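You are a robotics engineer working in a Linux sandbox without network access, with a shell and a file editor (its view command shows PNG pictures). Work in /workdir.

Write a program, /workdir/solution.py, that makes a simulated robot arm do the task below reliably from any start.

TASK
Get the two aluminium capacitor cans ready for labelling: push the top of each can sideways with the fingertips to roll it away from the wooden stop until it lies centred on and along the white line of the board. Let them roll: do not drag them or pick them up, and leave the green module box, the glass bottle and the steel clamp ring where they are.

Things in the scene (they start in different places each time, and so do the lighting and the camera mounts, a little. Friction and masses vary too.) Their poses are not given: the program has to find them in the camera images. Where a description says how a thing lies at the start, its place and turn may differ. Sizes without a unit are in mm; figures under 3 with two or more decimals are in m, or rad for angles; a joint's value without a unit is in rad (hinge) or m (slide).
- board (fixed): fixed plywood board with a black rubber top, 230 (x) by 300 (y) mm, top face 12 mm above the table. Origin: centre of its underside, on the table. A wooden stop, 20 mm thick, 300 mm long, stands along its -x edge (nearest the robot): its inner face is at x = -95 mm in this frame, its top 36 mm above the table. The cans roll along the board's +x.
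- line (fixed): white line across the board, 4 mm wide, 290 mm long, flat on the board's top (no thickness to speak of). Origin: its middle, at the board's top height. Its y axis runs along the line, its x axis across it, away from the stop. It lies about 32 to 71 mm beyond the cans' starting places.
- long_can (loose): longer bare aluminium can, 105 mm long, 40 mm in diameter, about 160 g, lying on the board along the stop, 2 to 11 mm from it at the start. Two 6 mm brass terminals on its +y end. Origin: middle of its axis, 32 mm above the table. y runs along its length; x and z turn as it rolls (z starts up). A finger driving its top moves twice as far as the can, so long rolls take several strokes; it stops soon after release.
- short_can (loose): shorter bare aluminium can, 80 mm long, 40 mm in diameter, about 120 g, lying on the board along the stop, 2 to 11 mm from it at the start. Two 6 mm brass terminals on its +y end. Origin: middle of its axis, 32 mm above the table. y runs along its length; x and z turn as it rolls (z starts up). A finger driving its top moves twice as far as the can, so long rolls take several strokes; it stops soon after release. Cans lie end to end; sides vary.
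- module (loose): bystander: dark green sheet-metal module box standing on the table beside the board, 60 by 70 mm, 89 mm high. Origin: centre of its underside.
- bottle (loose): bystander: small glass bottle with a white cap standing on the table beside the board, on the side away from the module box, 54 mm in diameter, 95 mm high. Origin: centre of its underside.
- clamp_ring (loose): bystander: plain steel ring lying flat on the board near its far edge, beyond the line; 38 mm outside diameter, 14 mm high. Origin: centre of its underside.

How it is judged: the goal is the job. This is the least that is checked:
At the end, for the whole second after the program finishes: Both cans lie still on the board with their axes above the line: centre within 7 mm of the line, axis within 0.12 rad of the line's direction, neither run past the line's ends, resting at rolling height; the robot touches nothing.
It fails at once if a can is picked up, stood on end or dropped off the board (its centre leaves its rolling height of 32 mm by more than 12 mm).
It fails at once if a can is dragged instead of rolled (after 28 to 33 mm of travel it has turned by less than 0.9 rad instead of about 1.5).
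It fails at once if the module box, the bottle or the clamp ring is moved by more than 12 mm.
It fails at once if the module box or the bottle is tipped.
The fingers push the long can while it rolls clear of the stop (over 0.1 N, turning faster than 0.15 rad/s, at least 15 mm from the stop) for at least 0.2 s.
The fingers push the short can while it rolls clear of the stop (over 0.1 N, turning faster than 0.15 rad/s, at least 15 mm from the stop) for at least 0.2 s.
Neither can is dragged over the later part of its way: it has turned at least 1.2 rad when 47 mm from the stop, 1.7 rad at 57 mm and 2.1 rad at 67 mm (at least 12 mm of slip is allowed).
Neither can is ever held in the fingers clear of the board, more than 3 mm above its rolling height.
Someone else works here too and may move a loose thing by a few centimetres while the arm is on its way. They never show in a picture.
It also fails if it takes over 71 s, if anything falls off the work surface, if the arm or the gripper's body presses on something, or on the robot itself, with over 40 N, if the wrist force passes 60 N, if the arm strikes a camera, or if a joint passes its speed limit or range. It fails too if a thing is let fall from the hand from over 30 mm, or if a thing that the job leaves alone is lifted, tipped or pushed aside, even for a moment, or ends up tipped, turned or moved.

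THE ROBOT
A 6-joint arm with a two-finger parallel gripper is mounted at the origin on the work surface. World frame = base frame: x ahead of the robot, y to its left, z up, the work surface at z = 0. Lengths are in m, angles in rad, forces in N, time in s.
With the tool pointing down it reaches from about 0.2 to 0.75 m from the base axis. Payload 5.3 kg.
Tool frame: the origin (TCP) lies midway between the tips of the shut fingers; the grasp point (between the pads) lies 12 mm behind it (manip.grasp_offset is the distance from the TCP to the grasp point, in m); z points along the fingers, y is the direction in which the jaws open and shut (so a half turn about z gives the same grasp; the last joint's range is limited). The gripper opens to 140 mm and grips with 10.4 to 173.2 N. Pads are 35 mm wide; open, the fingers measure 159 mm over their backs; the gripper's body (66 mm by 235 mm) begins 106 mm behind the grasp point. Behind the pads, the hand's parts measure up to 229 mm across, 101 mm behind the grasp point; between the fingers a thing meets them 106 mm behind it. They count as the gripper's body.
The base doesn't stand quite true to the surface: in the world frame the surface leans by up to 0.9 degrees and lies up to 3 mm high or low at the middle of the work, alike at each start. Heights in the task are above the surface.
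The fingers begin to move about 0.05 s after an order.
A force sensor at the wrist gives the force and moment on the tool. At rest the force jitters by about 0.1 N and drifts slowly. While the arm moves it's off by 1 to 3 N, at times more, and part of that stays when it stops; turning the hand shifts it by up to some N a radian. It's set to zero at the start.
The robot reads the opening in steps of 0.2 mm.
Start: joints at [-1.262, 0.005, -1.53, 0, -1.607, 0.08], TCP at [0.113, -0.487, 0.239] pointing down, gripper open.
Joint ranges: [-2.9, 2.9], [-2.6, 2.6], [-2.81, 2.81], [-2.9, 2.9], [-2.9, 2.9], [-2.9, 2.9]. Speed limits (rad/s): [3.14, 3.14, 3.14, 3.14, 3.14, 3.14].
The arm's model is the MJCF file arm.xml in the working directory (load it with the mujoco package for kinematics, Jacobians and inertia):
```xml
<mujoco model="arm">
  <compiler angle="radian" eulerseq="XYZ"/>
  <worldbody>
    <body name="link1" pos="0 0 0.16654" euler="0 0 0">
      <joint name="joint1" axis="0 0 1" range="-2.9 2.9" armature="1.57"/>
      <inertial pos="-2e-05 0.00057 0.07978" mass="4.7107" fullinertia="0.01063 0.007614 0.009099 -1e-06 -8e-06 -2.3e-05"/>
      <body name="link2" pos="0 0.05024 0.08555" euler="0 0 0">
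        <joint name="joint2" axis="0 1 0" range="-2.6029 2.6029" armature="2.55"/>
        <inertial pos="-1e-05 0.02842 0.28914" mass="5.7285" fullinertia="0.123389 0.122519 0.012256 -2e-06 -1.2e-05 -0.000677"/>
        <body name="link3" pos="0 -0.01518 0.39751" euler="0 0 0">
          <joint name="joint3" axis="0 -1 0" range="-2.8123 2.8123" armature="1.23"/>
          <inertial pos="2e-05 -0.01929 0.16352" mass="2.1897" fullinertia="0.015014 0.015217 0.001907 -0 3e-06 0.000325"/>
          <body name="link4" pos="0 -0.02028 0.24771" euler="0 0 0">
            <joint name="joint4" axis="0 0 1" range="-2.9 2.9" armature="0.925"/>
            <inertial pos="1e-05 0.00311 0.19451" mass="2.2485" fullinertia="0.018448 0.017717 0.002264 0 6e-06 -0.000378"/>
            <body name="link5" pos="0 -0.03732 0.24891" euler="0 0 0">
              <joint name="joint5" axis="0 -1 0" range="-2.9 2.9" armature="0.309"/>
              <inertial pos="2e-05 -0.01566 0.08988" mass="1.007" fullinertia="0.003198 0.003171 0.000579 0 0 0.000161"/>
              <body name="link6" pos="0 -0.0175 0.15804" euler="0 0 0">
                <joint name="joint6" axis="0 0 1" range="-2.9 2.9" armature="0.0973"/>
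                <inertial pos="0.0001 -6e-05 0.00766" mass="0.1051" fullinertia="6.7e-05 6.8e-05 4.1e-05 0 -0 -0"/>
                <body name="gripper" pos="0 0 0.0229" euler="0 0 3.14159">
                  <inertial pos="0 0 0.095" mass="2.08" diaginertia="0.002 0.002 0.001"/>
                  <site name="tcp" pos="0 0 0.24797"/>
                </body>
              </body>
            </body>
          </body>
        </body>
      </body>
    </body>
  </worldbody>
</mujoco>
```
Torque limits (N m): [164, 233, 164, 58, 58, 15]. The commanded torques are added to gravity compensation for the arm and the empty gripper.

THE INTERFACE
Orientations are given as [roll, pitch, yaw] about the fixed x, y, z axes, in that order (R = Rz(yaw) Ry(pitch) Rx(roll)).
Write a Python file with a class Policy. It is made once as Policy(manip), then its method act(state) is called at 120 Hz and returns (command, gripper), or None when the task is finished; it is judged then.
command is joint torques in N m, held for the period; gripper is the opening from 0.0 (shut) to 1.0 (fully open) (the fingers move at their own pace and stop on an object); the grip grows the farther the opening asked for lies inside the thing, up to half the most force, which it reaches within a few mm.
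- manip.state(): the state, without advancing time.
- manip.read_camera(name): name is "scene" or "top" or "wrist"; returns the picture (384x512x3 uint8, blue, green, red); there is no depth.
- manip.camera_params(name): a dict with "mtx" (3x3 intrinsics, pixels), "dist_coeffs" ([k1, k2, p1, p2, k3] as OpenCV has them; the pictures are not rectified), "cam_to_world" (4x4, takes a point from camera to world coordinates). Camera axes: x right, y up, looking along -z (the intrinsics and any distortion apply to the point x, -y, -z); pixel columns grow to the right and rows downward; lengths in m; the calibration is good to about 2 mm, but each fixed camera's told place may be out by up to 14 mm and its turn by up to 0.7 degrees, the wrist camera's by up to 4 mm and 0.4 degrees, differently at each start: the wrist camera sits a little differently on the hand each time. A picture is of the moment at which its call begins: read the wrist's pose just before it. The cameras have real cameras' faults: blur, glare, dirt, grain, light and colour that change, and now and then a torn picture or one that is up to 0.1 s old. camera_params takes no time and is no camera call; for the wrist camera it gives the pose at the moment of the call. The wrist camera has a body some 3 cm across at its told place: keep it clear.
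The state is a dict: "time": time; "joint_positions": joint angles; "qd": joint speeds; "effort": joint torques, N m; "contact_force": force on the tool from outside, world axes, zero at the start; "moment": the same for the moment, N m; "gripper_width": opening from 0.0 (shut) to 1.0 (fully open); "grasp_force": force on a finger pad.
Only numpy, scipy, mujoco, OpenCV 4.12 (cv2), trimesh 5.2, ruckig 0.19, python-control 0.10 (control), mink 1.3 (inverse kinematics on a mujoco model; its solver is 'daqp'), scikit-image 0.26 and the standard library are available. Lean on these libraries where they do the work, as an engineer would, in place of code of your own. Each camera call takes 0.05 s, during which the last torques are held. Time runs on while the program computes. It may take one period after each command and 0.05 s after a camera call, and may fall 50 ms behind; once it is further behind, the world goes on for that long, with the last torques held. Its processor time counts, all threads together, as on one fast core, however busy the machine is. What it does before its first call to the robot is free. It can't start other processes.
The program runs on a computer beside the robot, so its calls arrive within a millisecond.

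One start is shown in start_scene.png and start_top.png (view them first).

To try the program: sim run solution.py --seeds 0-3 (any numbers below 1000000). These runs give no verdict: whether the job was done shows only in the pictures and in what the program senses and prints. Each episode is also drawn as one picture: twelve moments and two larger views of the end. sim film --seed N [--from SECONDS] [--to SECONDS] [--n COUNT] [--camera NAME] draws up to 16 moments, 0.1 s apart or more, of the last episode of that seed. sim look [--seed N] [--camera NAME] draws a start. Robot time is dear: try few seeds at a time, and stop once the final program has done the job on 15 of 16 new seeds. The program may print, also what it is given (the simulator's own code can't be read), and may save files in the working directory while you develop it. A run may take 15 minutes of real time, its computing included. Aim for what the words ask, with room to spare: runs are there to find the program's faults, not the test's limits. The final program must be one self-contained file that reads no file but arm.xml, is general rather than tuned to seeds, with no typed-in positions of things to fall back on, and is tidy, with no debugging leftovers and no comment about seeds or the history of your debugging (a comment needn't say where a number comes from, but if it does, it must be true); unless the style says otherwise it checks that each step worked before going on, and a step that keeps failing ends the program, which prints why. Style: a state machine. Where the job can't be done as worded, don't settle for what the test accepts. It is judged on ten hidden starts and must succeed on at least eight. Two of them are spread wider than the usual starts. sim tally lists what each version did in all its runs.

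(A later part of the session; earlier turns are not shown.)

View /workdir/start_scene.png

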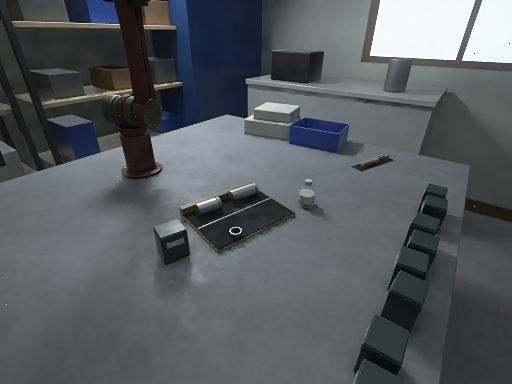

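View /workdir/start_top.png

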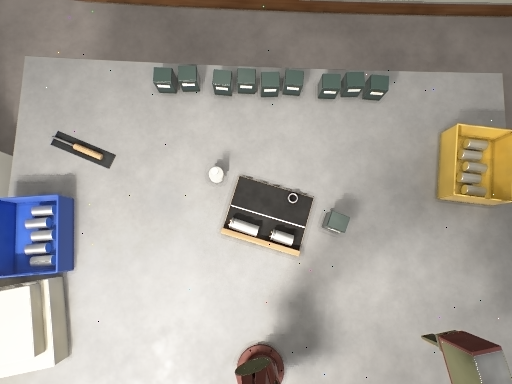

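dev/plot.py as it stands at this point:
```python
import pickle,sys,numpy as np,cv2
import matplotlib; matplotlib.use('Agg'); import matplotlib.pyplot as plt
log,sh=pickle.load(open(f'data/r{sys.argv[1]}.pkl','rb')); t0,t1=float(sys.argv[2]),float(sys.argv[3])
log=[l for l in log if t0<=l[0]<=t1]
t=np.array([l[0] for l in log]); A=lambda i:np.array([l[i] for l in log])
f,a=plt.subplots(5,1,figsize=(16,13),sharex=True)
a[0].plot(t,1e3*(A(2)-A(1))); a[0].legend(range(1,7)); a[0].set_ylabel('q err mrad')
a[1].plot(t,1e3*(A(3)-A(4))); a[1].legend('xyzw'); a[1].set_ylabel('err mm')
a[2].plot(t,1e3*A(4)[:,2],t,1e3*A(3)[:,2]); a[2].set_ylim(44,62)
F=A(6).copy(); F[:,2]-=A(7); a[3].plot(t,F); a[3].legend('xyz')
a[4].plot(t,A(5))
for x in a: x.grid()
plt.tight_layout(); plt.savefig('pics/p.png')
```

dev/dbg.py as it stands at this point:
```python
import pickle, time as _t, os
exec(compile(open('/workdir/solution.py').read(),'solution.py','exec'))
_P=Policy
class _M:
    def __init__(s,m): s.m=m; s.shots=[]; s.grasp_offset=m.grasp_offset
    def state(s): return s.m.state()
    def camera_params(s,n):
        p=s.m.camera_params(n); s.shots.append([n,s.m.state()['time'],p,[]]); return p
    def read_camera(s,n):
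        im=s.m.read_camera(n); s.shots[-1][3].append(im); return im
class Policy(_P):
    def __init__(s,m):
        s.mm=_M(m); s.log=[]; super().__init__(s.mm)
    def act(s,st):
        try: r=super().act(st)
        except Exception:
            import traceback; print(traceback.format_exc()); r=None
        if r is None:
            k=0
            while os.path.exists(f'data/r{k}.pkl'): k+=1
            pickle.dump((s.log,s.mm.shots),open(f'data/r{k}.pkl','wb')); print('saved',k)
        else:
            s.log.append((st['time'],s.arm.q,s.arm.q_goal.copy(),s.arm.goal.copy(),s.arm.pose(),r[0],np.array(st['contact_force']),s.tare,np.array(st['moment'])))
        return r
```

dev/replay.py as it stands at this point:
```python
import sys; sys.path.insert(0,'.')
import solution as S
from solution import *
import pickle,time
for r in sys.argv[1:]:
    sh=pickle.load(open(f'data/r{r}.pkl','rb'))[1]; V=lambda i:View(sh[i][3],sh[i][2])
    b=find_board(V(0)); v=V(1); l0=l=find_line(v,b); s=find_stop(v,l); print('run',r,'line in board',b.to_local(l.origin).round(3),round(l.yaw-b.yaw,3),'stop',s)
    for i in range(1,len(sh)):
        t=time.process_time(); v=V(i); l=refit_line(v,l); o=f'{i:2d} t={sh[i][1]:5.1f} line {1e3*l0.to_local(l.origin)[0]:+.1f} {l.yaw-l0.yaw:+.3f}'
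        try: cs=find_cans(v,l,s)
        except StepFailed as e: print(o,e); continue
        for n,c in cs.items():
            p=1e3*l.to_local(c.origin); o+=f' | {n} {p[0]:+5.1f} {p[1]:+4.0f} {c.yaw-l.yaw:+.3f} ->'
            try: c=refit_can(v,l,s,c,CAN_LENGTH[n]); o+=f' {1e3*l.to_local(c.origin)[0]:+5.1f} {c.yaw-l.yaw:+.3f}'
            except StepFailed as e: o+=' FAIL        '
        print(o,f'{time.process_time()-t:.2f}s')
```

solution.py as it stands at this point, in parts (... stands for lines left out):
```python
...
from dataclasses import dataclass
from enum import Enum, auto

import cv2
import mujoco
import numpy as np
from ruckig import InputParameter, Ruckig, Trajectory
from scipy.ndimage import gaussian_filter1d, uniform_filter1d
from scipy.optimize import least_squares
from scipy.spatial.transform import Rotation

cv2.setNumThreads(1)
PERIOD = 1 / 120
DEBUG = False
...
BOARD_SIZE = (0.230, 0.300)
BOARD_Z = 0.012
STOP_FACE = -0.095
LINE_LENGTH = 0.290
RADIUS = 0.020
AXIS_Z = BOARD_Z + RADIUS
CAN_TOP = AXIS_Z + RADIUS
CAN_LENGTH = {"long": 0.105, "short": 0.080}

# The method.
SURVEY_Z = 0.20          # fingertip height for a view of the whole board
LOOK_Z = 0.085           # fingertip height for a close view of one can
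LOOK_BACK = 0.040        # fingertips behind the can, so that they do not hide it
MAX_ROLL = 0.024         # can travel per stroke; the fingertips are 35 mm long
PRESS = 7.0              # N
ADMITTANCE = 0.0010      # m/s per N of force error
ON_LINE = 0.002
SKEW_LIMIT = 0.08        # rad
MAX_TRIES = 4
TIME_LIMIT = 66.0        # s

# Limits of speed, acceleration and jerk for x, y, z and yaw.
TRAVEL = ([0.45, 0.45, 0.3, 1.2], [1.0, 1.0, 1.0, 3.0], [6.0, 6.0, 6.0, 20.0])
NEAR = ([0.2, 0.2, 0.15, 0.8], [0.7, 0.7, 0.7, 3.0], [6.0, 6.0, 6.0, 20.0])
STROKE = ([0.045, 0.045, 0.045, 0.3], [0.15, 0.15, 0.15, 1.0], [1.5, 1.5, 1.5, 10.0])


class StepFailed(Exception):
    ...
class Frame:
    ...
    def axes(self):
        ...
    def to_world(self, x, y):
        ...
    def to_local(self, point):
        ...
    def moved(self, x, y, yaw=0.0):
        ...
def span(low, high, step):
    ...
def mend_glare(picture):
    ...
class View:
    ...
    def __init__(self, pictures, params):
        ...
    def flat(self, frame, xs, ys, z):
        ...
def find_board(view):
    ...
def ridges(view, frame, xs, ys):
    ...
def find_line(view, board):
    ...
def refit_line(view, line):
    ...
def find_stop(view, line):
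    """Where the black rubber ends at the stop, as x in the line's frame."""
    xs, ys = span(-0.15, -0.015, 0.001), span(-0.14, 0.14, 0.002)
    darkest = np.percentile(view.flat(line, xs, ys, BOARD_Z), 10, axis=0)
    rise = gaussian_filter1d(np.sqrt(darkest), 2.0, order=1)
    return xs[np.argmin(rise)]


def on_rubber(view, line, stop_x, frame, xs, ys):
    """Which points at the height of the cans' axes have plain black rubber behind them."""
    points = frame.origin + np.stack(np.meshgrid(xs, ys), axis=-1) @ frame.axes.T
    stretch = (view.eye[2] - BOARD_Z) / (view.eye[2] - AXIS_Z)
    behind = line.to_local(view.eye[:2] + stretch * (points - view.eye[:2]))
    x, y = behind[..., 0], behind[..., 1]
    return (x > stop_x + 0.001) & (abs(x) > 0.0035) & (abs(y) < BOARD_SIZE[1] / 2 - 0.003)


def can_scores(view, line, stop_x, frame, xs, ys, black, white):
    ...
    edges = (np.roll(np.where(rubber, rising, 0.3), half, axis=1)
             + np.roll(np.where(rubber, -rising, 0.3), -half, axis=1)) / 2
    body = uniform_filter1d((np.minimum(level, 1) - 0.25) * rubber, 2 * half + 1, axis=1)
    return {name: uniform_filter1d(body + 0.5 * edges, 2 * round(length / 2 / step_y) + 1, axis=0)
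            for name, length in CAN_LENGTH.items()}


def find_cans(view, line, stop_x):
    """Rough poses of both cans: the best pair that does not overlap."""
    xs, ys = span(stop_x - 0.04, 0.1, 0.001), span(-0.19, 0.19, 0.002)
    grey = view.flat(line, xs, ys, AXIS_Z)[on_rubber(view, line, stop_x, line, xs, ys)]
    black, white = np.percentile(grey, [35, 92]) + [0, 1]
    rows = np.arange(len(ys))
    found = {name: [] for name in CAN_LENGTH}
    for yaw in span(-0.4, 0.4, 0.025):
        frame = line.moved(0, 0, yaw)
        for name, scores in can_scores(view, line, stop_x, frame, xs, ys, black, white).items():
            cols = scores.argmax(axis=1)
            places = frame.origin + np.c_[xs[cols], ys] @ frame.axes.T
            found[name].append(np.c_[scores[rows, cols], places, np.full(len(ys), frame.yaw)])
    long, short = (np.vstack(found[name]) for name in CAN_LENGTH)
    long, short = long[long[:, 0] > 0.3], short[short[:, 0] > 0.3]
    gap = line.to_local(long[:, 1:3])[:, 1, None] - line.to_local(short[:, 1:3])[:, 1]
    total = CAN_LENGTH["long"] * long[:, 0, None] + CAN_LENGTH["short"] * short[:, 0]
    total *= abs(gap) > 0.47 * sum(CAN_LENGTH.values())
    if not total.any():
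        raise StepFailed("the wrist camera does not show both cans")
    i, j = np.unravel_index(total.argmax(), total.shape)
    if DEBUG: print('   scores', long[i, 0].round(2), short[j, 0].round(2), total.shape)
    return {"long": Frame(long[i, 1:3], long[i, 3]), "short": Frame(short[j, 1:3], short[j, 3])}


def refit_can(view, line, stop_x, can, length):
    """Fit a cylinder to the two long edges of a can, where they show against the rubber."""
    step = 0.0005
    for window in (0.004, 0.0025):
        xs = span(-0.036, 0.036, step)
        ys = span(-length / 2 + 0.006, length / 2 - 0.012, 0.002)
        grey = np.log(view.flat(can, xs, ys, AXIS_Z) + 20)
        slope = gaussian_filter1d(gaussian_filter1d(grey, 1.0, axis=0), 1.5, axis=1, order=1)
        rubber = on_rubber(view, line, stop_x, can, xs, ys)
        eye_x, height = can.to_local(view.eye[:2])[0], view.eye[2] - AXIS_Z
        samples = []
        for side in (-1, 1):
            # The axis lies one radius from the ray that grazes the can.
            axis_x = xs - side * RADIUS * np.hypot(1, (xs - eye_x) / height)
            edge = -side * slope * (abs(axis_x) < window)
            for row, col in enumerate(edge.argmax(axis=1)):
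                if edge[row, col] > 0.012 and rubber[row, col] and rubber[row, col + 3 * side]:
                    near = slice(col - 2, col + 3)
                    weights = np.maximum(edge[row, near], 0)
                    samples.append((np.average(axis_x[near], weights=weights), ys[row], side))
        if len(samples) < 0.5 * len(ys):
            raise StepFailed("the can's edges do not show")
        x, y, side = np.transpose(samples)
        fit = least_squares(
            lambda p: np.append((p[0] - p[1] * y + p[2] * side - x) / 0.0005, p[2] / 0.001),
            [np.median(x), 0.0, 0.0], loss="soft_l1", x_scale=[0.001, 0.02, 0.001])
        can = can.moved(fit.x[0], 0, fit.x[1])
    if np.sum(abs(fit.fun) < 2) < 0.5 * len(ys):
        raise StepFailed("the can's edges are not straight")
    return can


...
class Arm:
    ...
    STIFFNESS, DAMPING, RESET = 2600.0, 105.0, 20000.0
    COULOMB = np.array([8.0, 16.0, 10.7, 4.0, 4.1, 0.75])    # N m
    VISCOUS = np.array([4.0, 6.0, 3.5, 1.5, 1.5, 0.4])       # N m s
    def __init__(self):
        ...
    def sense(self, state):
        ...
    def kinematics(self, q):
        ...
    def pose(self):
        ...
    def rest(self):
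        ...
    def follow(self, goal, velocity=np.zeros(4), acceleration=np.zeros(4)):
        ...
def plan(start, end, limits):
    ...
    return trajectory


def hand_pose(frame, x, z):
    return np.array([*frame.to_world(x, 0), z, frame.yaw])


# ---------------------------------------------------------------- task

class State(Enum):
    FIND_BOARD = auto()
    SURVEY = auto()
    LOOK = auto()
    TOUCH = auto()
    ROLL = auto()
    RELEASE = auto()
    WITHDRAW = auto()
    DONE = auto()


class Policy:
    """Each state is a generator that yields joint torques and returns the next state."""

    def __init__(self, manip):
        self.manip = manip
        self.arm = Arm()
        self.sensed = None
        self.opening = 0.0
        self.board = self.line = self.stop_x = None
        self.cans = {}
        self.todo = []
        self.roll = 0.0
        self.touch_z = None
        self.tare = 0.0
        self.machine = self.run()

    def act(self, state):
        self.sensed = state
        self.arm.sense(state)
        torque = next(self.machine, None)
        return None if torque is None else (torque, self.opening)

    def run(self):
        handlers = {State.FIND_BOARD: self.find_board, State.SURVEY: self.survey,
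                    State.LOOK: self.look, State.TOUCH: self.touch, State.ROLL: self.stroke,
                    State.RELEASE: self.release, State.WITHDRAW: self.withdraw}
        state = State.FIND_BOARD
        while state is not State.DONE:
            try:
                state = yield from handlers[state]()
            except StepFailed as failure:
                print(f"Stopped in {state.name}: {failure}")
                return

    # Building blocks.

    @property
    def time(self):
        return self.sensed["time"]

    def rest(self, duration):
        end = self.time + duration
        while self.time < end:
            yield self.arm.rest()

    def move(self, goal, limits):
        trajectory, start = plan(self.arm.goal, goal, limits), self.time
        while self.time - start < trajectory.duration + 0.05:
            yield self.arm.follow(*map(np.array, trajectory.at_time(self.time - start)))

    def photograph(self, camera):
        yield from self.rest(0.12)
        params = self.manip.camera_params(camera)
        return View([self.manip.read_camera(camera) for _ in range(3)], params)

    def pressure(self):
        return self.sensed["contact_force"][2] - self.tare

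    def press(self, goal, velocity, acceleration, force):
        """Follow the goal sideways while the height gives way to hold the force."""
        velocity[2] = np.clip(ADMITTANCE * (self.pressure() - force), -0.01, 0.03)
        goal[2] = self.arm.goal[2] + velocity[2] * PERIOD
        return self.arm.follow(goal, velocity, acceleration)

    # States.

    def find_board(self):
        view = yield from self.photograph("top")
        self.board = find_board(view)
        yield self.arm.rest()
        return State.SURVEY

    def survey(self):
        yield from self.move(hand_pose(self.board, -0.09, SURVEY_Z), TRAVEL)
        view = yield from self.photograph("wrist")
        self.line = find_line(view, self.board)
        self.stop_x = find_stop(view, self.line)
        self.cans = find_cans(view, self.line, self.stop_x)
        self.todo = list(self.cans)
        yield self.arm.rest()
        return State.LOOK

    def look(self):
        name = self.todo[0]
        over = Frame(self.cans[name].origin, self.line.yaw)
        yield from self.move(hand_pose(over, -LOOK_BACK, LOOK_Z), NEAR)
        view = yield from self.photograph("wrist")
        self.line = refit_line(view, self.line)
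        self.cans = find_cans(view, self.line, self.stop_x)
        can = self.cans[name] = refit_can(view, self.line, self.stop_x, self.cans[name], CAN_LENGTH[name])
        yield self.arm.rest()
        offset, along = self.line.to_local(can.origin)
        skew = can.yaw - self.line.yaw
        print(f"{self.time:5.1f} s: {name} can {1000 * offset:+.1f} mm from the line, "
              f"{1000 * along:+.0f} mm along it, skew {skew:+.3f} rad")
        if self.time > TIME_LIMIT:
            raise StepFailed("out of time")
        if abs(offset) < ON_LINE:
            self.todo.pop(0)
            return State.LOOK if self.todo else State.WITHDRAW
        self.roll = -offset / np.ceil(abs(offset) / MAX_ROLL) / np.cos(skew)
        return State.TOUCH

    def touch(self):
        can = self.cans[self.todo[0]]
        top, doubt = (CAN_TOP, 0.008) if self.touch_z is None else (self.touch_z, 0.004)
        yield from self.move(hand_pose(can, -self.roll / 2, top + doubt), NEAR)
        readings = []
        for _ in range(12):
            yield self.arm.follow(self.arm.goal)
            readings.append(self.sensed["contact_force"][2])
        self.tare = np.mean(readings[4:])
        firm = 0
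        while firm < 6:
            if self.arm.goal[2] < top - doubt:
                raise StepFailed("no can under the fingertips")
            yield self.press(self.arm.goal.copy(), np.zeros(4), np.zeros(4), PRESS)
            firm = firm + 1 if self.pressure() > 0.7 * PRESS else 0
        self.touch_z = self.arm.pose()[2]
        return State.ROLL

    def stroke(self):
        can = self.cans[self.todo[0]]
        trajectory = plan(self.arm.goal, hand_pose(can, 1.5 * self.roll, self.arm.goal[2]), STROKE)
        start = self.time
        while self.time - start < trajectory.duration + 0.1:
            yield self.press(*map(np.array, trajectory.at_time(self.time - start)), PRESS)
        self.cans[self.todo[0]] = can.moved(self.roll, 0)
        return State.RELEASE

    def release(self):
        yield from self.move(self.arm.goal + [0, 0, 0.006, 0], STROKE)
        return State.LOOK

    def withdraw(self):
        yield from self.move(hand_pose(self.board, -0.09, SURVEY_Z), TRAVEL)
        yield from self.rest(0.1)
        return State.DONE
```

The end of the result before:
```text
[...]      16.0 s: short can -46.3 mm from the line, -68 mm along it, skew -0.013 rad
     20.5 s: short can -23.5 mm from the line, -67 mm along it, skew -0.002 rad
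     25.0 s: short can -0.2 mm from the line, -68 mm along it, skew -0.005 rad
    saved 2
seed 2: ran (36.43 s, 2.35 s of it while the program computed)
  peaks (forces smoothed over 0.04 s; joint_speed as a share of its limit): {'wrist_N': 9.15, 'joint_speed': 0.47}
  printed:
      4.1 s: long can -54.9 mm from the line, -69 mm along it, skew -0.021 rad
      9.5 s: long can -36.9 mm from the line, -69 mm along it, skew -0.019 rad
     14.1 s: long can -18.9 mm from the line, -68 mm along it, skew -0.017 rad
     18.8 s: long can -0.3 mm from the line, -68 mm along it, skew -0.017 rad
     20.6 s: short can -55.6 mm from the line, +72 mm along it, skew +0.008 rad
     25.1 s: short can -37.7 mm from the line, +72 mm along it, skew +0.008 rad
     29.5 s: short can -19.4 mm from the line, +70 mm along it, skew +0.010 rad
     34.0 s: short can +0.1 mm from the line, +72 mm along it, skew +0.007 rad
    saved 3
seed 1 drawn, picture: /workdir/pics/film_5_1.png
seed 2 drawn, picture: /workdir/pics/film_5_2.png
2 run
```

```bash
cd /workdir; python dev/plot.py 2 3 17
```

View /workdir/pics/p.png

View /workdir/pics/film_5_2.png

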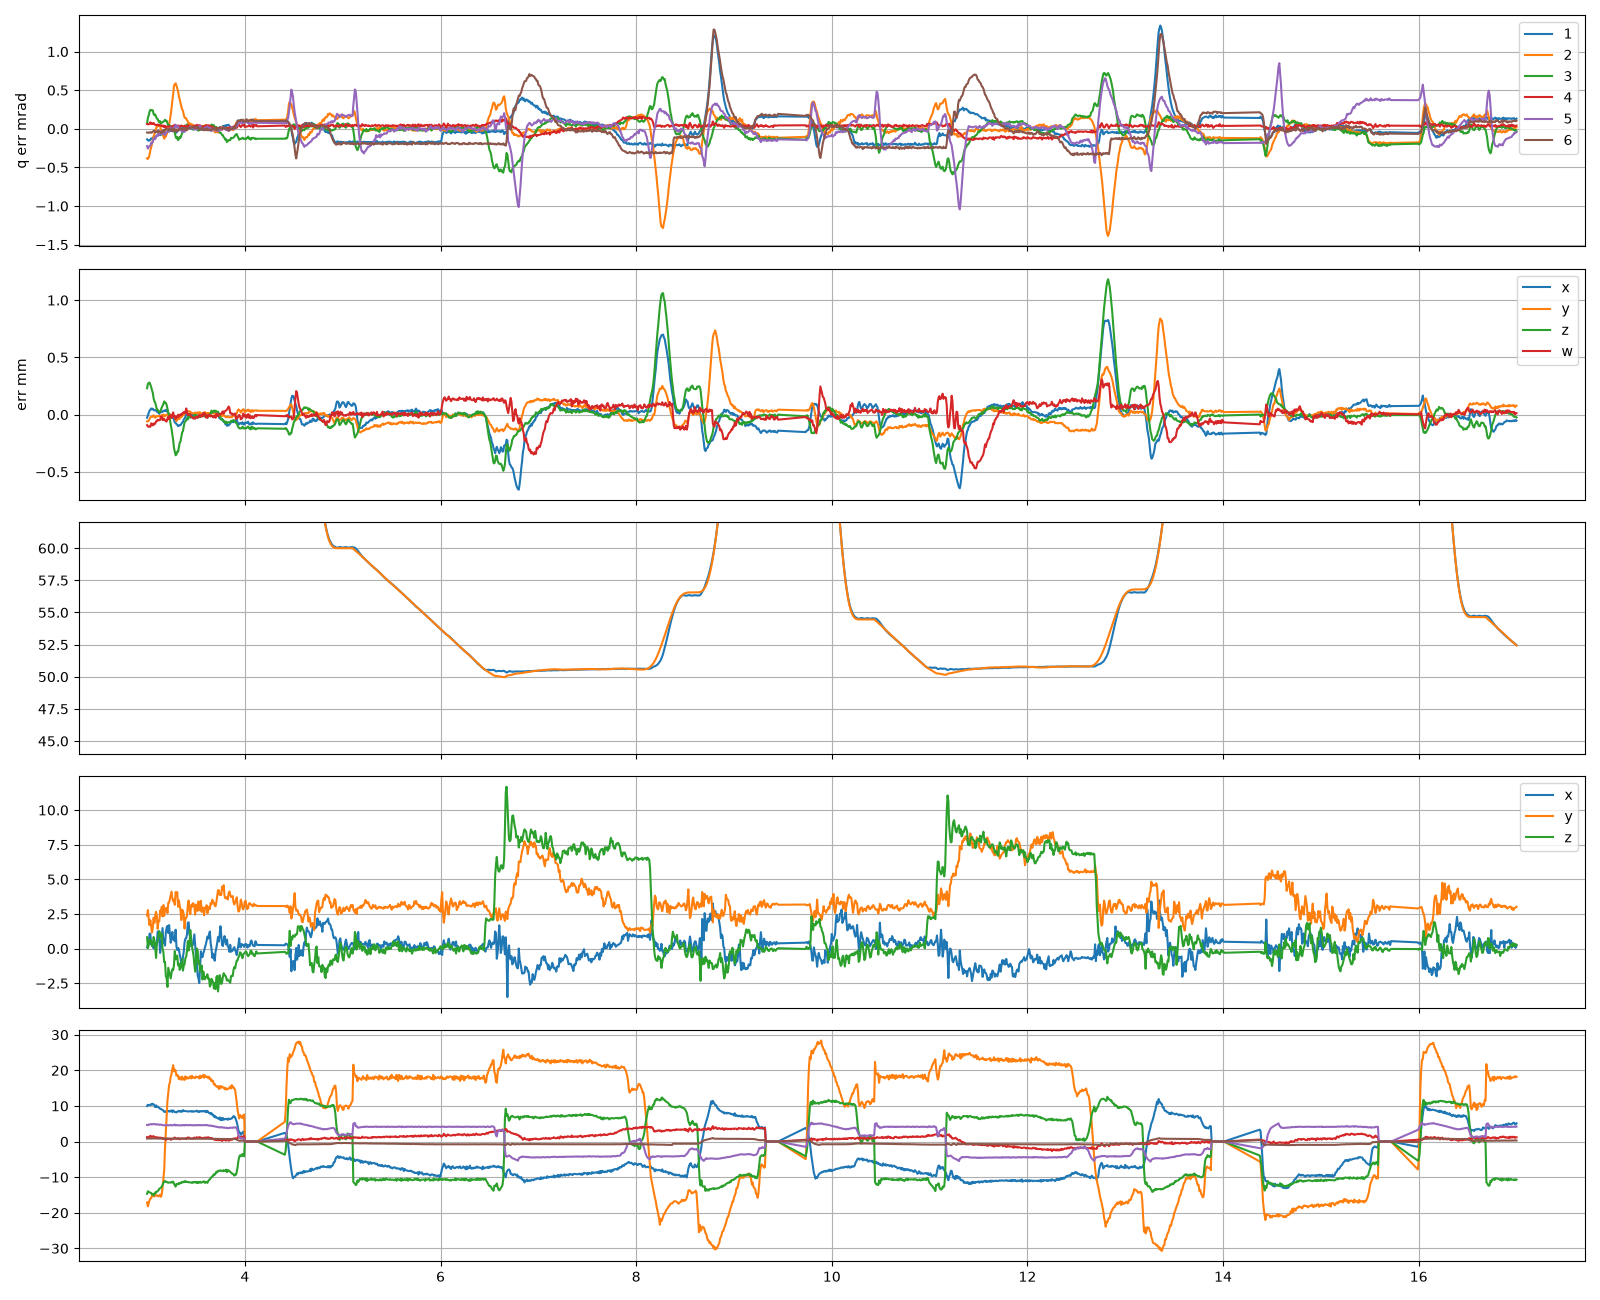

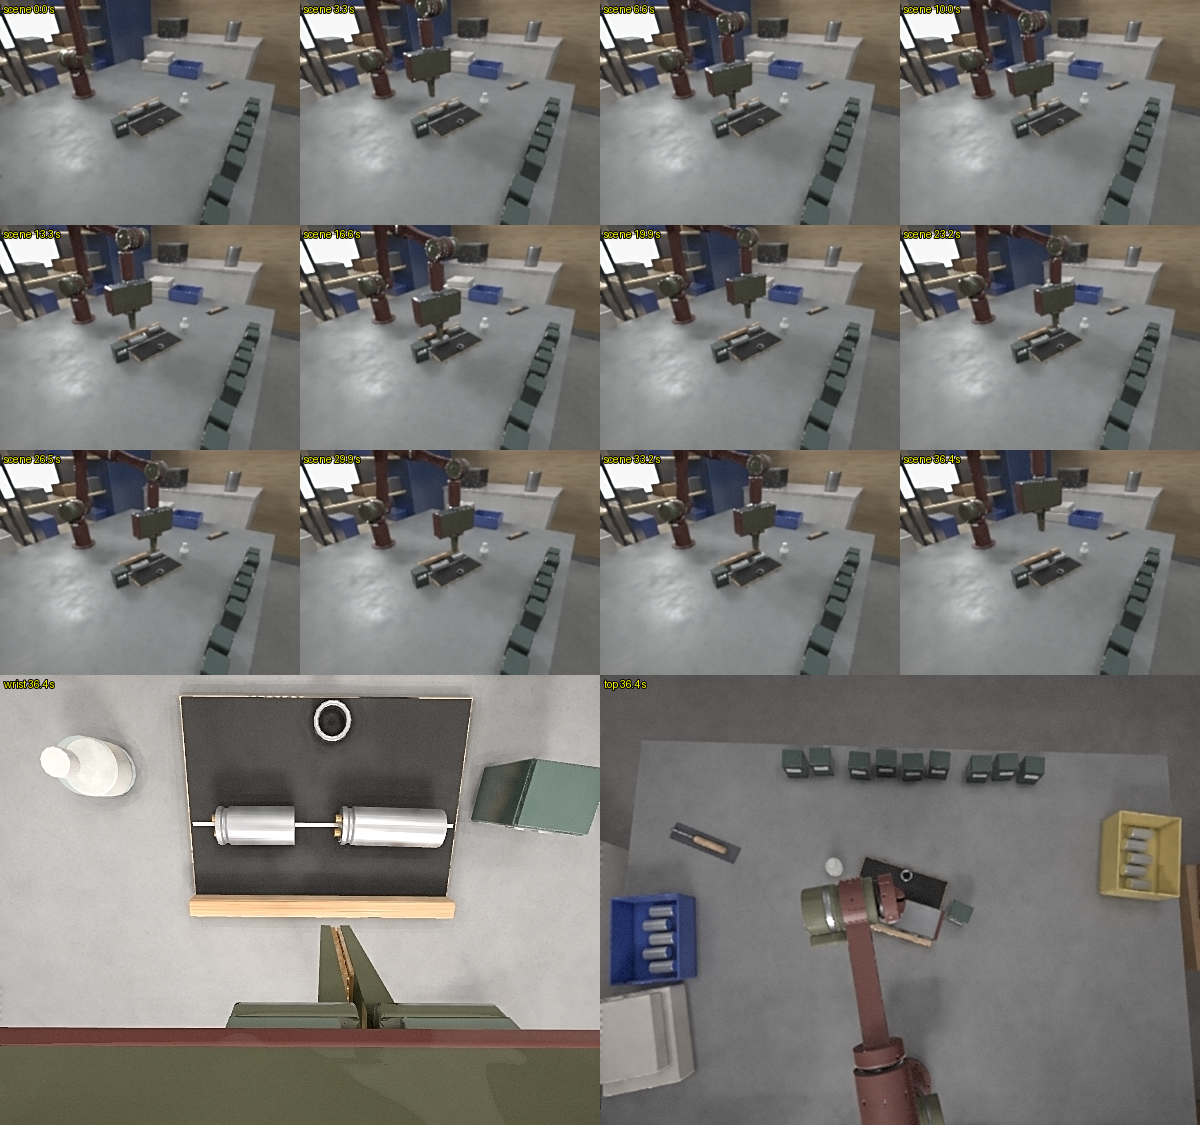

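```bash
cd /workdir; python - <<'EOF'
s=open('solution.py').read()
a=s.index("def on_rubber("); b=s.index("def find_cans(")
s=s[:a]+'''def backdrop(view, line, stop_x, frame, xs, ys):
    """Two masks for points at the cans' height: the board lies behind them; plain rubber does."""
    points = frame.origin + np.stack(np.meshgrid(xs, ys), axis=-1) @ frame.axes.T
    stretch = (view.eye[2] - BOARD_Z) / (view.eye[2] - AXIS_Z)
    behind = line.to_local(view.eye[:2] + stretch * (points - view.eye[:2]))
    x, y = behind[..., 0], behind[..., 1]
    far_x = stop_x + BOARD_SIZE[0] / 2 - STOP_FACE
    board = (x > stop_x + 0.001) & (x < far_x - 0.01) & (abs(y) < BOARD_SIZE[1] / 2 - 0.003)
    return board, board & (abs(x) > 0.0035)


def can_scores(level, board, rubber, step_x, step_y):
    """How well each can, lying along the columns, fits at each point: bright, between sharp edges."""
    smooth = uniform_filter1d(level, 3, axis=0)
    sharp = (gaussian_filter1d(smooth, 0.001 / step_x, axis=1, order=1)
             - gaussian_filter1d(smooth, 0.004 / step_x, axis=1, order=1))
    rising = np.tanh(sharp / 0.02)
    half = round(RADIUS / step_x)
    edges = (np.roll(np.where(rubber, rising, 0.3), half, axis=1)
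             + np.roll(np.where(rubber, -rising, 0.3), -half, axis=1)) / 2
    without_line = grey_opening(np.minimum(level, 1), size=(1, round(0.007 / step_x)))
    body = uniform_filter1d((without_line - 0.2) * board, 2 * half + 1, axis=1)
    return {name: uniform_filter1d(body + 0.5 * edges, 2 * round(length / 2 / step_y) + 1, axis=0)
            for name, length in CAN_LENGTH.items()}


'''+s[b:]
a=s.index("    xs, ys = span(stop_x - 0.04"); b=s.index("            cols = scores.argmax")
s=s[:a]+'''    step_x, step_y = 0.001, 0.002
    xs, ys = span(stop_x - 0.04, 0.09, step_x), span(-0.18, 0.18, step_y)
    _, rubber = backdrop(view, line, stop_x, line, xs, ys)
    black, white = np.percentile(view.flat(line, xs, ys, AXIS_Z)[rubber], [35, 92])
    rows = np.arange(len(ys))
    found = {name: [] for name in CAN_LENGTH}
    for yaw in span(-0.4, 0.4, 0.025):
        frame = line.moved(0, 0, yaw)
        level = (view.flat(frame, xs, ys, AXIS_Z) - black) / max(white - black, 10.0)
        masks = backdrop(view, line, stop_x, frame, xs, ys)
        for name, scores in can_scores(level, *masks, step_x, step_y).items():
'''+s[b:]
s=s.replace("rubber = on_rubber(view, line, stop_x, can, xs, ys)","_, rubber = backdrop(view, line, stop_x, can, xs, ys)")
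s=s.replace("import gaussian_filter1d, uniform","import gaussian_filter1d, grey_opening, uniform")
a=s.index("# ---------------------------------------------------------------- task")
s=s[:a]+'''# ---------------------------------------------------------------- task

class State(Enum):
    FIND_BOARD = auto()
    SURVEY = auto()
    LOOK = auto()
    TOUCH = auto()
    ROLL = auto()
    RELEASE = auto()
    INSPECT = auto()
    DONE = auto()


class Policy:
    """Each state is a generator that yields joint torques and returns the next state."""

    def __init__(self, manip):
        self.manip = manip
        self.arm = Arm()
        self.sensed = None
        self.board = self.line = self.stop_x = None
        self.cans = {}
        self.todo = list(CAN_LENGTH)     # the first is the can being worked on
        self.roll = 0.0                  # the can's planned travel in this stroke
        self.expected = None             # where the last stroke should have left the can
        self.touch_z = None              # where the fingertips last met a can's top
        self.tare = np.zeros(3)
        self.failures = 0                # since the last step forward
        self.machine = self.run()

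    def act(self, state):
        self.sensed = state
        self.arm.sense(state)
        torque = next(self.machine, None)
        return None if torque is None else (torque, SHUT)

    def run(self):
        # For each state: what it does, and where to start again if it fails.
        table = {State.FIND_BOARD: (self.locate_board, State.FIND_BOARD),
                 State.SURVEY: (self.survey, State.SURVEY),
                 State.LOOK: (self.look, State.LOOK),
                 State.TOUCH: (self.touch, State.LOOK),
                 State.ROLL: (self.stroke, State.LOOK),
                 State.RELEASE: (self.release, State.LOOK),
                 State.INSPECT: (self.inspect, State.INSPECT)}
        state = State.FIND_BOARD
        while state is not State.DONE:
            handler, retry = table[state]
            try:
                state = yield from handler()
            except StepFailed as failure:
                self.failures += 1
                self.report(f"{state.name} failed: {failure}")
                yield from self.rise()
                if self.failures >= MAX_TRIES or self.time > LAST_START:
                    self.report(f"stopping with the job not confirmed done: {failure}")
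                    return
                state = retry
        self.report("both cans lie on the line")

    # Building blocks.

    @property
    def time(self):
        return self.sensed["time"]

    @property
    def force(self):
        return self.sensed["contact_force"] - self.tare

    def report(self, message):
        print(f"{self.time:5.1f} s: {message}")

    def rest(self, duration):
        end = self.time + duration
        while self.time < end:
            yield self.arm.rest()

    def move(self, goal, limits):
        trajectory, start = plan(self.arm.goal, goal, limits), self.time
        while self.time - start < trajectory.duration + 0.05:
            yield self.arm.follow(*map(np.array, trajectory.at_time(self.time - start)))

    def rise(self):
        """Go straight up until the fingertips are well clear of the cans."""
        yield from self.rest(0.02)
        yield from self.move(self.arm.goal + [0, 0, max(LOOK_Z - self.arm.goal[2], 0), 0], NEAR)

    def photograph(self, camera):
        """Stand still for longer than a picture can be old, then take three."""
        yield from self.rest(0.12)
        params = self.manip.camera_params(camera)
        return View([self.manip.read_camera(camera) for _ in range(3)], params)

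    def view_from(self, frame, back, z, limits):
        """A wrist picture; after each failure from a new place, to get past glare and dirt."""
        x, y, up = VIEW_SHIFTS[self.failures]
        yield from self.move(hand_pose(frame.moved(x, y), -back, z + up), limits)
        return (yield from self.photograph("wrist"))

    def measure(self, view, names):
        """Find the line and the cans anew; return how far each named can is off the line, and its skew."""
        self.line = refit_line(view, self.line)
        self.cans = find_cans(view, self.line, self.stop_x)
        errors = {}
        for name in names:
            can = refit_can(view, self.line, self.stop_x, self.cans[name], CAN_LENGTH[name])
            self.cans[name] = can
            (offset, along), skew = self.line.to_local(can.origin), can.yaw - self.line.yaw
            self.report(f"{name} can {1000 * offset:+.1f} mm off the line, "
                        f"{1000 * along:+.0f} mm along it, skew {skew:+.3f} rad")
            errors[name] = offset, skew
        return errors

    def press(self, goal, velocity, acceleration):
        """Follow the goal sideways while the height gives way to hold the pressing force."""
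        if np.linalg.norm(self.force) > MAX_FORCE:
            raise StepFailed("the fingertips meet too much force")
        velocity[2] = np.clip(ADMITTANCE * (self.force[2] - PRESS), -0.01, 0.03)
        goal[2] = self.arm.goal[2] + velocity[2] * PERIOD
        return self.arm.follow(goal, velocity, acceleration)

    # States.

    def locate_board(self):
        view = yield from self.photograph("top")
        self.board = find_board(view)
        self.failures = 0
        yield self.arm.rest()
        return State.SURVEY

    def survey(self):
        view = yield from self.view_from(self.board, SURVEY_BACK, SURVEY_Z, TRAVEL)
        self.line = find_line(view, self.board)
        self.stop_x = find_stop(view, self.line)
        self.cans = find_cans(view, self.line, self.stop_x)
        self.failures = 0
        yield self.arm.rest()
        return State.LOOK

    def look(self):
        """Check the last stroke, and plan the next one."""
        name = self.todo[0]
        expected, self.expected = self.expected, None
        over = Frame(self.cans[name].origin, self.line.yaw)
        view = yield from self.view_from(over, LOOK_BACK, LOOK_Z, NEAR)
        offset, skew = self.measure(view, [name])[name]
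        yield self.arm.rest()
        if expected is not None:
            miss = expected.to_local(self.cans[name].origin)[0]
            if abs(miss) > 0.005:
                raise StepFailed(f"the {name} can is {1000 * miss:+.0f} mm from where it should have rolled")
            self.failures = 0
        if abs(offset) < ON_LINE:
            self.todo.pop(0)
            return State.LOOK if self.todo else State.INSPECT
        if self.time > LAST_START:
            raise StepFailed("no time is left for another stroke")
        self.roll = -offset / np.ceil(abs(offset) / MAX_ROLL) / np.cos(skew)
        return State.TOUCH

    def touch(self):
        """Land on the can's top, as far behind its axis as the stroke will end ahead of it."""
        known = self.touch_z is not None and not self.failures
        top, doubt = (self.touch_z, 0.005) if known else (CAN_TOP, 0.008)
        yield from self.move(hand_pose(self.cans[self.todo[0]], -self.roll / 2, top + doubt), NEAR)
        readings = []
        for _ in range(12):
            yield self.arm.follow(self.arm.goal)
            readings.append(self.sensed["contact_force"])
        self.tare = np.mean(readings[4:], axis=0)
        firm = 0
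        while firm < 6:
            if self.arm.goal[2] < top - doubt:
                raise StepFailed("there is no can under the fingertips")
            yield self.press(self.arm.goal.copy(), np.zeros(4), np.zeros(4))
            firm = firm + 1 if self.force[2] > 0.7 * PRESS else 0
        self.touch_z = self.arm.pose()[2]
        return State.ROLL

    def stroke(self):
        """Carry the can's top along by twice the way that the can is to roll."""
        name = self.todo[0]
        end = hand_pose(self.cans[name], 1.5 * self.roll, self.arm.goal[2])
        trajectory, start = plan(self.arm.goal, end, STROKE), self.time
        while self.time - start < trajectory.duration + 0.1:
            yield self.press(*map(np.array, trajectory.at_time(self.time - start)))
            if abs(self.arm.goal[2] - self.touch_z) > 0.003:
                raise StepFailed("the fingertips are no longer on top of the can")
        self.expected = self.cans[name] = self.cans[name].moved(self.roll, 0)
        return State.RELEASE

    def release(self):
        yield from self.move(self.arm.goal + [0, 0, 0.007, 0], STROKE)
        if self.force[2] > 0.7 * PRESS:
            raise StepFailed("the fingertips still press on something")
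        return State.LOOK

    def inspect(self):
        """Withdraw, and check both cans in one picture."""
        view = yield from self.view_from(self.board, SURVEY_BACK, SURVEY_Z, TRAVEL)
        errors = self.measure(view, CAN_LENGTH)
        yield self.arm.rest()
        self.todo = [name for name, (offset, _) in errors.items() if abs(offset) > 2 * ON_LINE]
        if self.todo and self.time < LAST_START:
            return State.LOOK
        for name, (offset, skew) in errors.items():
            if name in self.todo or abs(skew) > SKEW_LIMIT:
                raise StepFailed(f"the {name} can does not lie along the line")
        return State.DONE
'''
s=s.replace('''LOOK_Z = 0.085 ''','''SURVEY_BACK = 0.09       # fingertips behind the board's middle, so that the camera is over it
LOOK_Z = 0.085 ''')
s=s.replace('''MAX_TRIES = 4
TIME_LIMIT = 66.0        # s
''','''MAX_FORCE = 25.0         # N
SHUT = 0.0
VIEW_SHIFTS = [(0, 0, 0), (-0.015, 0.03, 0.02), (-0.035, -0.03, 0.01), (0, -0.02, 0.05), (-0.05, 0.02, 0.04)]
MAX_TRIES = len(VIEW_SHIFTS)
LAST_START = 62.0        # s; a stroke begun later might not end in time
''')
open('solution.py','w').write(s)
EOF
sed -i 's/^import pickle,time/import pickle,time; S.DEBUG=True/' dev/replay.py
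python dev/replay.py 0 1 | cut -c1-150 | paste - - | head -40; sim run dev/dbg.py --seeds 3-8
```

```text
run 0 line in board [-0.014 -0.003] -0.016 stop -0.089	   scores 1.2 1.11 (4770, 4382)
 1 t=  2.1 line +0.0 +0.000 | long -60.9  -77 -0.025 -> -60.4 -0.026 | short -62.0  +72 +0.000 -> -61.9 -0.017 1.65s	   scores 1.18 1.1 (4837, 4346)
 2 t=  3.5 line +0.3 -0.001 | long -60.9  -75 -0.025 -> -60.5 -0.028 | short -62.0  +78 +0.000 -> -62.2 -0.009 0.45s	   scores 1.23 0.92 (4651, 4294)
 3 t=  8.7 line +0.2 +0.001 | long -40.9  -77 -0.025 -> -40.4 -0.029 | short -63.0  +78 +0.000 -> -62.3 -0.010 0.48s	   scores 1.03 0.88 (4754, 4399)
 4 t= 13.1 line +0.2 +0.002 | long -19.8  -74 -0.025 -> -20.8 -0.033 | short -62.1  +76 -0.025 -> -62.2 -0.018 0.45s	run 1 line in board [-0.015 -0.016] -0.003 stop -0.077
   scores 1.01 1.01 (3379, 3187)	 1 t=  2.5 line +0.0 +0.000 | long -46.0  +70 +0.000 -> -45.1 +0.003 | short -46.0  -70 +0.000 -> -45.7 +0.000 0.91s
   scores 1.0 0.93 (3797, 3478)	 2 t=  4.0 line +0.6 -0.000 | long -45.0  +68 +0.000 -> -45.0 +0.002 | short -46.0  -72 +0.000 -> -45.9 +0.003 0.65s
   scores 1.02 0.94 (3400, 3398)	 3 t=  9.2 line +0.6 -0.001 | long -23.0  +70 +0.000 -> -22.8 -0.000 | short -46.9  -75 -0.025 -> -46.1 +0.002 0.96s
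   scores 1.08 0.94 (3034, 3114)	 4 t= 13.7 line +0.5 +0.000 | long  +5.0  +70 +0.000 ->  +5.0 -0.002 | short -47.0  -76 +0.000 -> -46.8 -0.035 0.50s
   scores 1.07 0.94 (3063, 3139)	 5 t= 18.3 line +0.5 -0.001 | long  +3.0  +70 +0.000 ->  +3.5 +0.000 | short -47.0  -74 +0.000 -> -46.3 -0.035 0.51s
   scores 1.08 0.93 (3159, 3234)	 6 t= 22.7 line +0.5 -0.001 | long  +0.0  +70 +0.000 ->  +0.3 +0.000 | short -47.0  -76 +0.000 -> -46.7 -0.011 0.89s
   scores 0.96 0.89 (3470, 3359)	 7 t= 24.2 line +0.2 -0.000 | long  -0.0  +76 +0.000 ->  +0.2 -0.018 | short -46.0  -68 +0.000 -> -46.0 -0.000 0.53s
   scores 1.11 0.91 (3226, 3228)	 8 t= 28.6 line +0.3 -0.000 | long  +0.0  +74 +0.000 ->  +0.3 -0.003 | short -23.7  -67 -0.025 -> -23.3 -0.004 0.43s
   scores 1.15 0.86 (2540, 2783)	 9 t= 33.0 line +0.1 -0.000 | long  -0.0  +74 +0.000 ->  +0.4 +0.001 | short  +6.0  -68 +0.000 ->  +6.9 -0.003 0.36s
   scores 1.13 0.84 (2568, 2806)	10 t= 37.9 line +0.1 -0.000 | long  -0.0  +74 +0.000 ->  +0.2 +0.000 | short  +4.0  -66 +0.000 ->  +4.1 -0.006 0.38s
   scores 1.12 0.91 (2577, 2839)	11 t= 42.5 line -0.0 -0.000 | long  -0.0  +74 +0.000 ->  +0.3 -0.002 | short  +4.0  -68 +0.000 ->  +4.1 +0.001 0.68s
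   scores 1.12 0.91 (2577, 2850)	12 t= 47.2 line -0.0 +0.000 | long  -0.0  +74 +0.000 ->  +0.3 -0.004 | short  +4.0  -68 +0.000 ->  +4.0 -0.002 0.43s
   scores 1.13 0.92 (2556, 2851)	13 t= 51.7 line +0.0 -0.000 | long  +0.0  +74 +0.000 ->  +0.3 -0.004 | short  +3.3  -68 -0.025 ->  +3.5 -0.001 0.41s
   scores 1.13 0.93 (2583, 2868)	14 t= 56.3 line +0.0 +0.000 | long  +0.0  +74 +0.000 ->  +0.3 -0.005 | short  +3.0  -68 +0.000 ->  +3.8 -0.001 0.40s
   scores 1.11 0.91 (2520, 2837)	15 t= 60.9 line +0.0 -0.000 | long  +0.0  +74 +0.000 ->  +0.2 -0.004 | short  +3.0  -66 +0.000 ->  +3.5 +0.000 0.39s
   scores 1.17 0.85 (2635, 2883)	16 t= 65.5 line -0.0 -0.000 | long  +0.0  +74 +0.000 ->  +0.4 -0.001 | short  +3.0  -68 +0.000 ->  +3.2 -0.002 0.61s
   scores 1.12 0.92 (2565, 2853)	17 t= 69.9 line +0.0 -0.000 | long  +0.0  +74 +0.000 ->  +0.3 -0.003 | short  +3.0  -68 +0.000 ->  +3.3 -0.006 0.40s
seed 3: ran (28.14 s, 1.66 s of it while the program computed)
  peaks (forces smoothed over 0.04 s; joint_speed as a share of its limit): {'wrist_N': 9.75, 'joint_speed': 0.45}
  printed:
      4.1 s: long can -38.2 mm off the line, -68 mm along it, skew -0.001 rad
      9.5 s: long can -19.8 mm off the line, -74 mm along it, skew -0.005 rad
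     14.2 s: long can +0.1 mm off the line, -68 mm along it, skew +0.001 rad
     15.8 s: short can -36.5 mm off the line, +67 mm along it, skew +0.025 rad
     20.6 s: short can -18.9 mm off the line, +68 mm along it, skew +0.031 rad
     25.3 s: short can -0.1 mm off the line, +70 mm along it, skew +0.028 rad
     26.5 s: long can +0.6 mm off the line, -70 mm along it, skew +0.002 rad
     26.5 s: short can +0.1 mm off the line, +72 mm along it, skew +0.034 rad
     26.8 s: both cans lie on the line
    saved 5
seed 4: ran (36.38 s, 1.69 s of it while the program computed)
  peaks (forces smoothed over 0.04 s; joint_speed as a share of its limit): {'wrist_N': 10.79, 'joint_speed': 0.47}
  printed:
      3.9 s: long can -53.0 mm off the line, +70 mm along it, skew -0.002 rad
      8.8 s: long can -35.3 mm off the line, +70 mm along it, skew -0.006 rad
     13.3 s: long can -18.8 mm off the line, +68 mm along it, skew +0.005 rad
     17.9 s: long can +0.2 mm off the line, +70 mm along it, skew -0.002 rad
     19.4 s: short can -55.4 mm off the line, -68 mm along it, skew -0.008 rad
     24.0 s: short can -36.7 mm off the line, -70 mm along it, skew -0.010 rad
     28.6 s: short can -18.7 mm off the line, -70 mm along it, skew -0.005 rad
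     33.3 s: short can -0.1 mm off the line, -70 mm along it, skew -0.011 rad
     34.7 s: long can +0.6 mm off the line, +70 mm along it, skew -0.005 rad
     34.7 s: short can -0.3 mm off the line, -72 mm along it, skew -0.011 rad
     35.0 s: both cans lie on the line
    saved 6
seed 5: ran (28.12 s, 1.66 s of it while the program computed)
  peaks (forces smoothed over 0.04 s; joint_speed as a share of its limit): {'wrist_N': 9.23, 'joint_speed': 0.47}
  printed:
      3.9 s: long can -36.3 mm off the line, -69 mm along it, skew -0.019 rad
      9.0 s: long can -19.0 mm off the line, -68 mm along it, skew -0.016 rad
     13.6 s: long can -0.3 mm off the line, -70 mm along it, skew -0.015 rad
     15.3 s: short can -38.2 mm off the line, +70 mm along it, skew +0.024 rad
     20.1 s: short can -19.8 mm off the line, +74 mm along it, skew +0.022 rad
     24.8 s: short can -0.3 mm off the line, +74 mm along it, skew +0.025 rad
     26.4 s: long can +0.0 mm off the line, -70 mm along it, skew -0.015 rad
     26.4 s: short can -0.1 mm off the line, +74 mm along it, skew +0.021 rad
     26.8 s: both cans lie on the line
    saved 4
seed 6: ran (38.87 s, 2.01 s of it while the program computed)
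  peaks (forces smoothed over 0.04 s; joint_speed as a share of its limit): {'wrist_N': 8.97, 'joint_speed': 0.48}
  printed:
      4.0 s: long can -71.1 mm off the line, -66 mm along it, skew +0.026 rad
      9.8 s: long can -47.7 mm off the line, -63 mm along it, skew +0.022 rad
     14.7 s: long can -24.0 mm off the line, -69 mm along it, skew +0.016 rad
     19.5 s: long can +0.1 mm off the line, -62 mm along it, skew +0.022 rad
     21.3 s: short can -67.7 mm off the line, +68 mm along it, skew +0.015 rad
     26.2 s: short can -45.5 mm off the line, +69 mm along it, skew +0.017 rad
     30.9 s: short can -23.2 mm off the line, +70 mm along it, skew +0.010 rad
     35.9 s: short can +0.2 mm off the line, +70 mm along it, skew +0.012 rad
     37.2 s: long can +0.1 mm off the line, -66 mm along it, skew +0.020 rad
     37.2 s: short can +0.6 mm off the line, +72 mm along it, skew +0.019 rad
     37.5 s: both cans lie on the line
    saved 7
seed 7: ran (28.74 s, 1.62 s of it while the program computed)
  peaks (forces smoothed over 0.04 s; joint_speed as a share of its limit): {'wrist_N': 9.01, 'joint_speed': 0.5}
  printed:
      3.9 s: long can -43.1 mm off the line, +72 mm along it, skew -0.010 rad
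      9.3 s: long can -22.6 mm off the line, +66 mm along it, skew -0.011 rad
     14.3 s: long can +0.4 mm off the line, +66 mm along it, skew -0.014 rad
     15.9 s: short can -46.0 mm off the line, -70 mm along it, skew +0.005 rad
     20.8 s: short can -23.0 mm off the line, -70 mm along it, skew +0.001 rad
     25.6 s: short can +0.1 mm off the line, -70 mm along it, skew +0.006 rad
     27.0 s: long can +0.4 mm off the line, +72 mm along it, skew -0.008 rad
     27.0 s: short can +0.6 mm off the line, -72 mm along it, skew +0.008 rad
     27.4 s: both cans lie on the line
    saved 8
seed 8: ran (38.63 s, 2.23 s of it while the program computed)
  peaks (forces smoothed over 0.04 s; joint_speed as a share of its limit): {'wrist_N': 8.87, 'joint_speed': 0.48}
  printed:
      3.9 s: long can -65.6 mm off the line, -74 mm along it, skew -0.016 rad
      9.3 s: long can -44.4 mm off the line, -73 mm along it, skew -0.016 rad
     14.1 s: long can -22.9 mm off the line, -73 mm along it, skew -0.015 rad
     19.0 s: long can +0.2 mm off the line, -72 mm along it, skew -0.015 rad
     20.7 s: short can -65.5 mm off the line, +70 mm along it, skew -0.004 rad
     25.7 s: short can -44.8 mm off the line, +70 mm along it, skew -0.003 rad
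     30.6 s: short can -22.9 mm off the line, +70 mm along it, skew -0.002 rad
     35.5 s: short can +0.0 mm off the line, +70 mm along it, skew -0.002 rad
     36.8 s: long can +0.3 mm off the line, -76 mm along it, skew -0.015 rad
     36.8 s: short can -0.0 mm off the line, +70 mm along it, skew +0.000 rad
     37.3 s: both cans lie on the line
    saved 9
seed 3 drawn, picture: /workdir/pics/film_11_3.png
seed 4 drawn, picture: /workdir/pics/film_11_4.png
seed 5 drawn, picture: /workdir/pics/film_11_5.png
seed 6 drawn, picture: /workdir/pics/film_11_6.png
seed 7 drawn, picture: /workdir/pics/film_11_7.png
seed 8 drawn, picture: /workdir/pics/film_11_8.png
6 run
```

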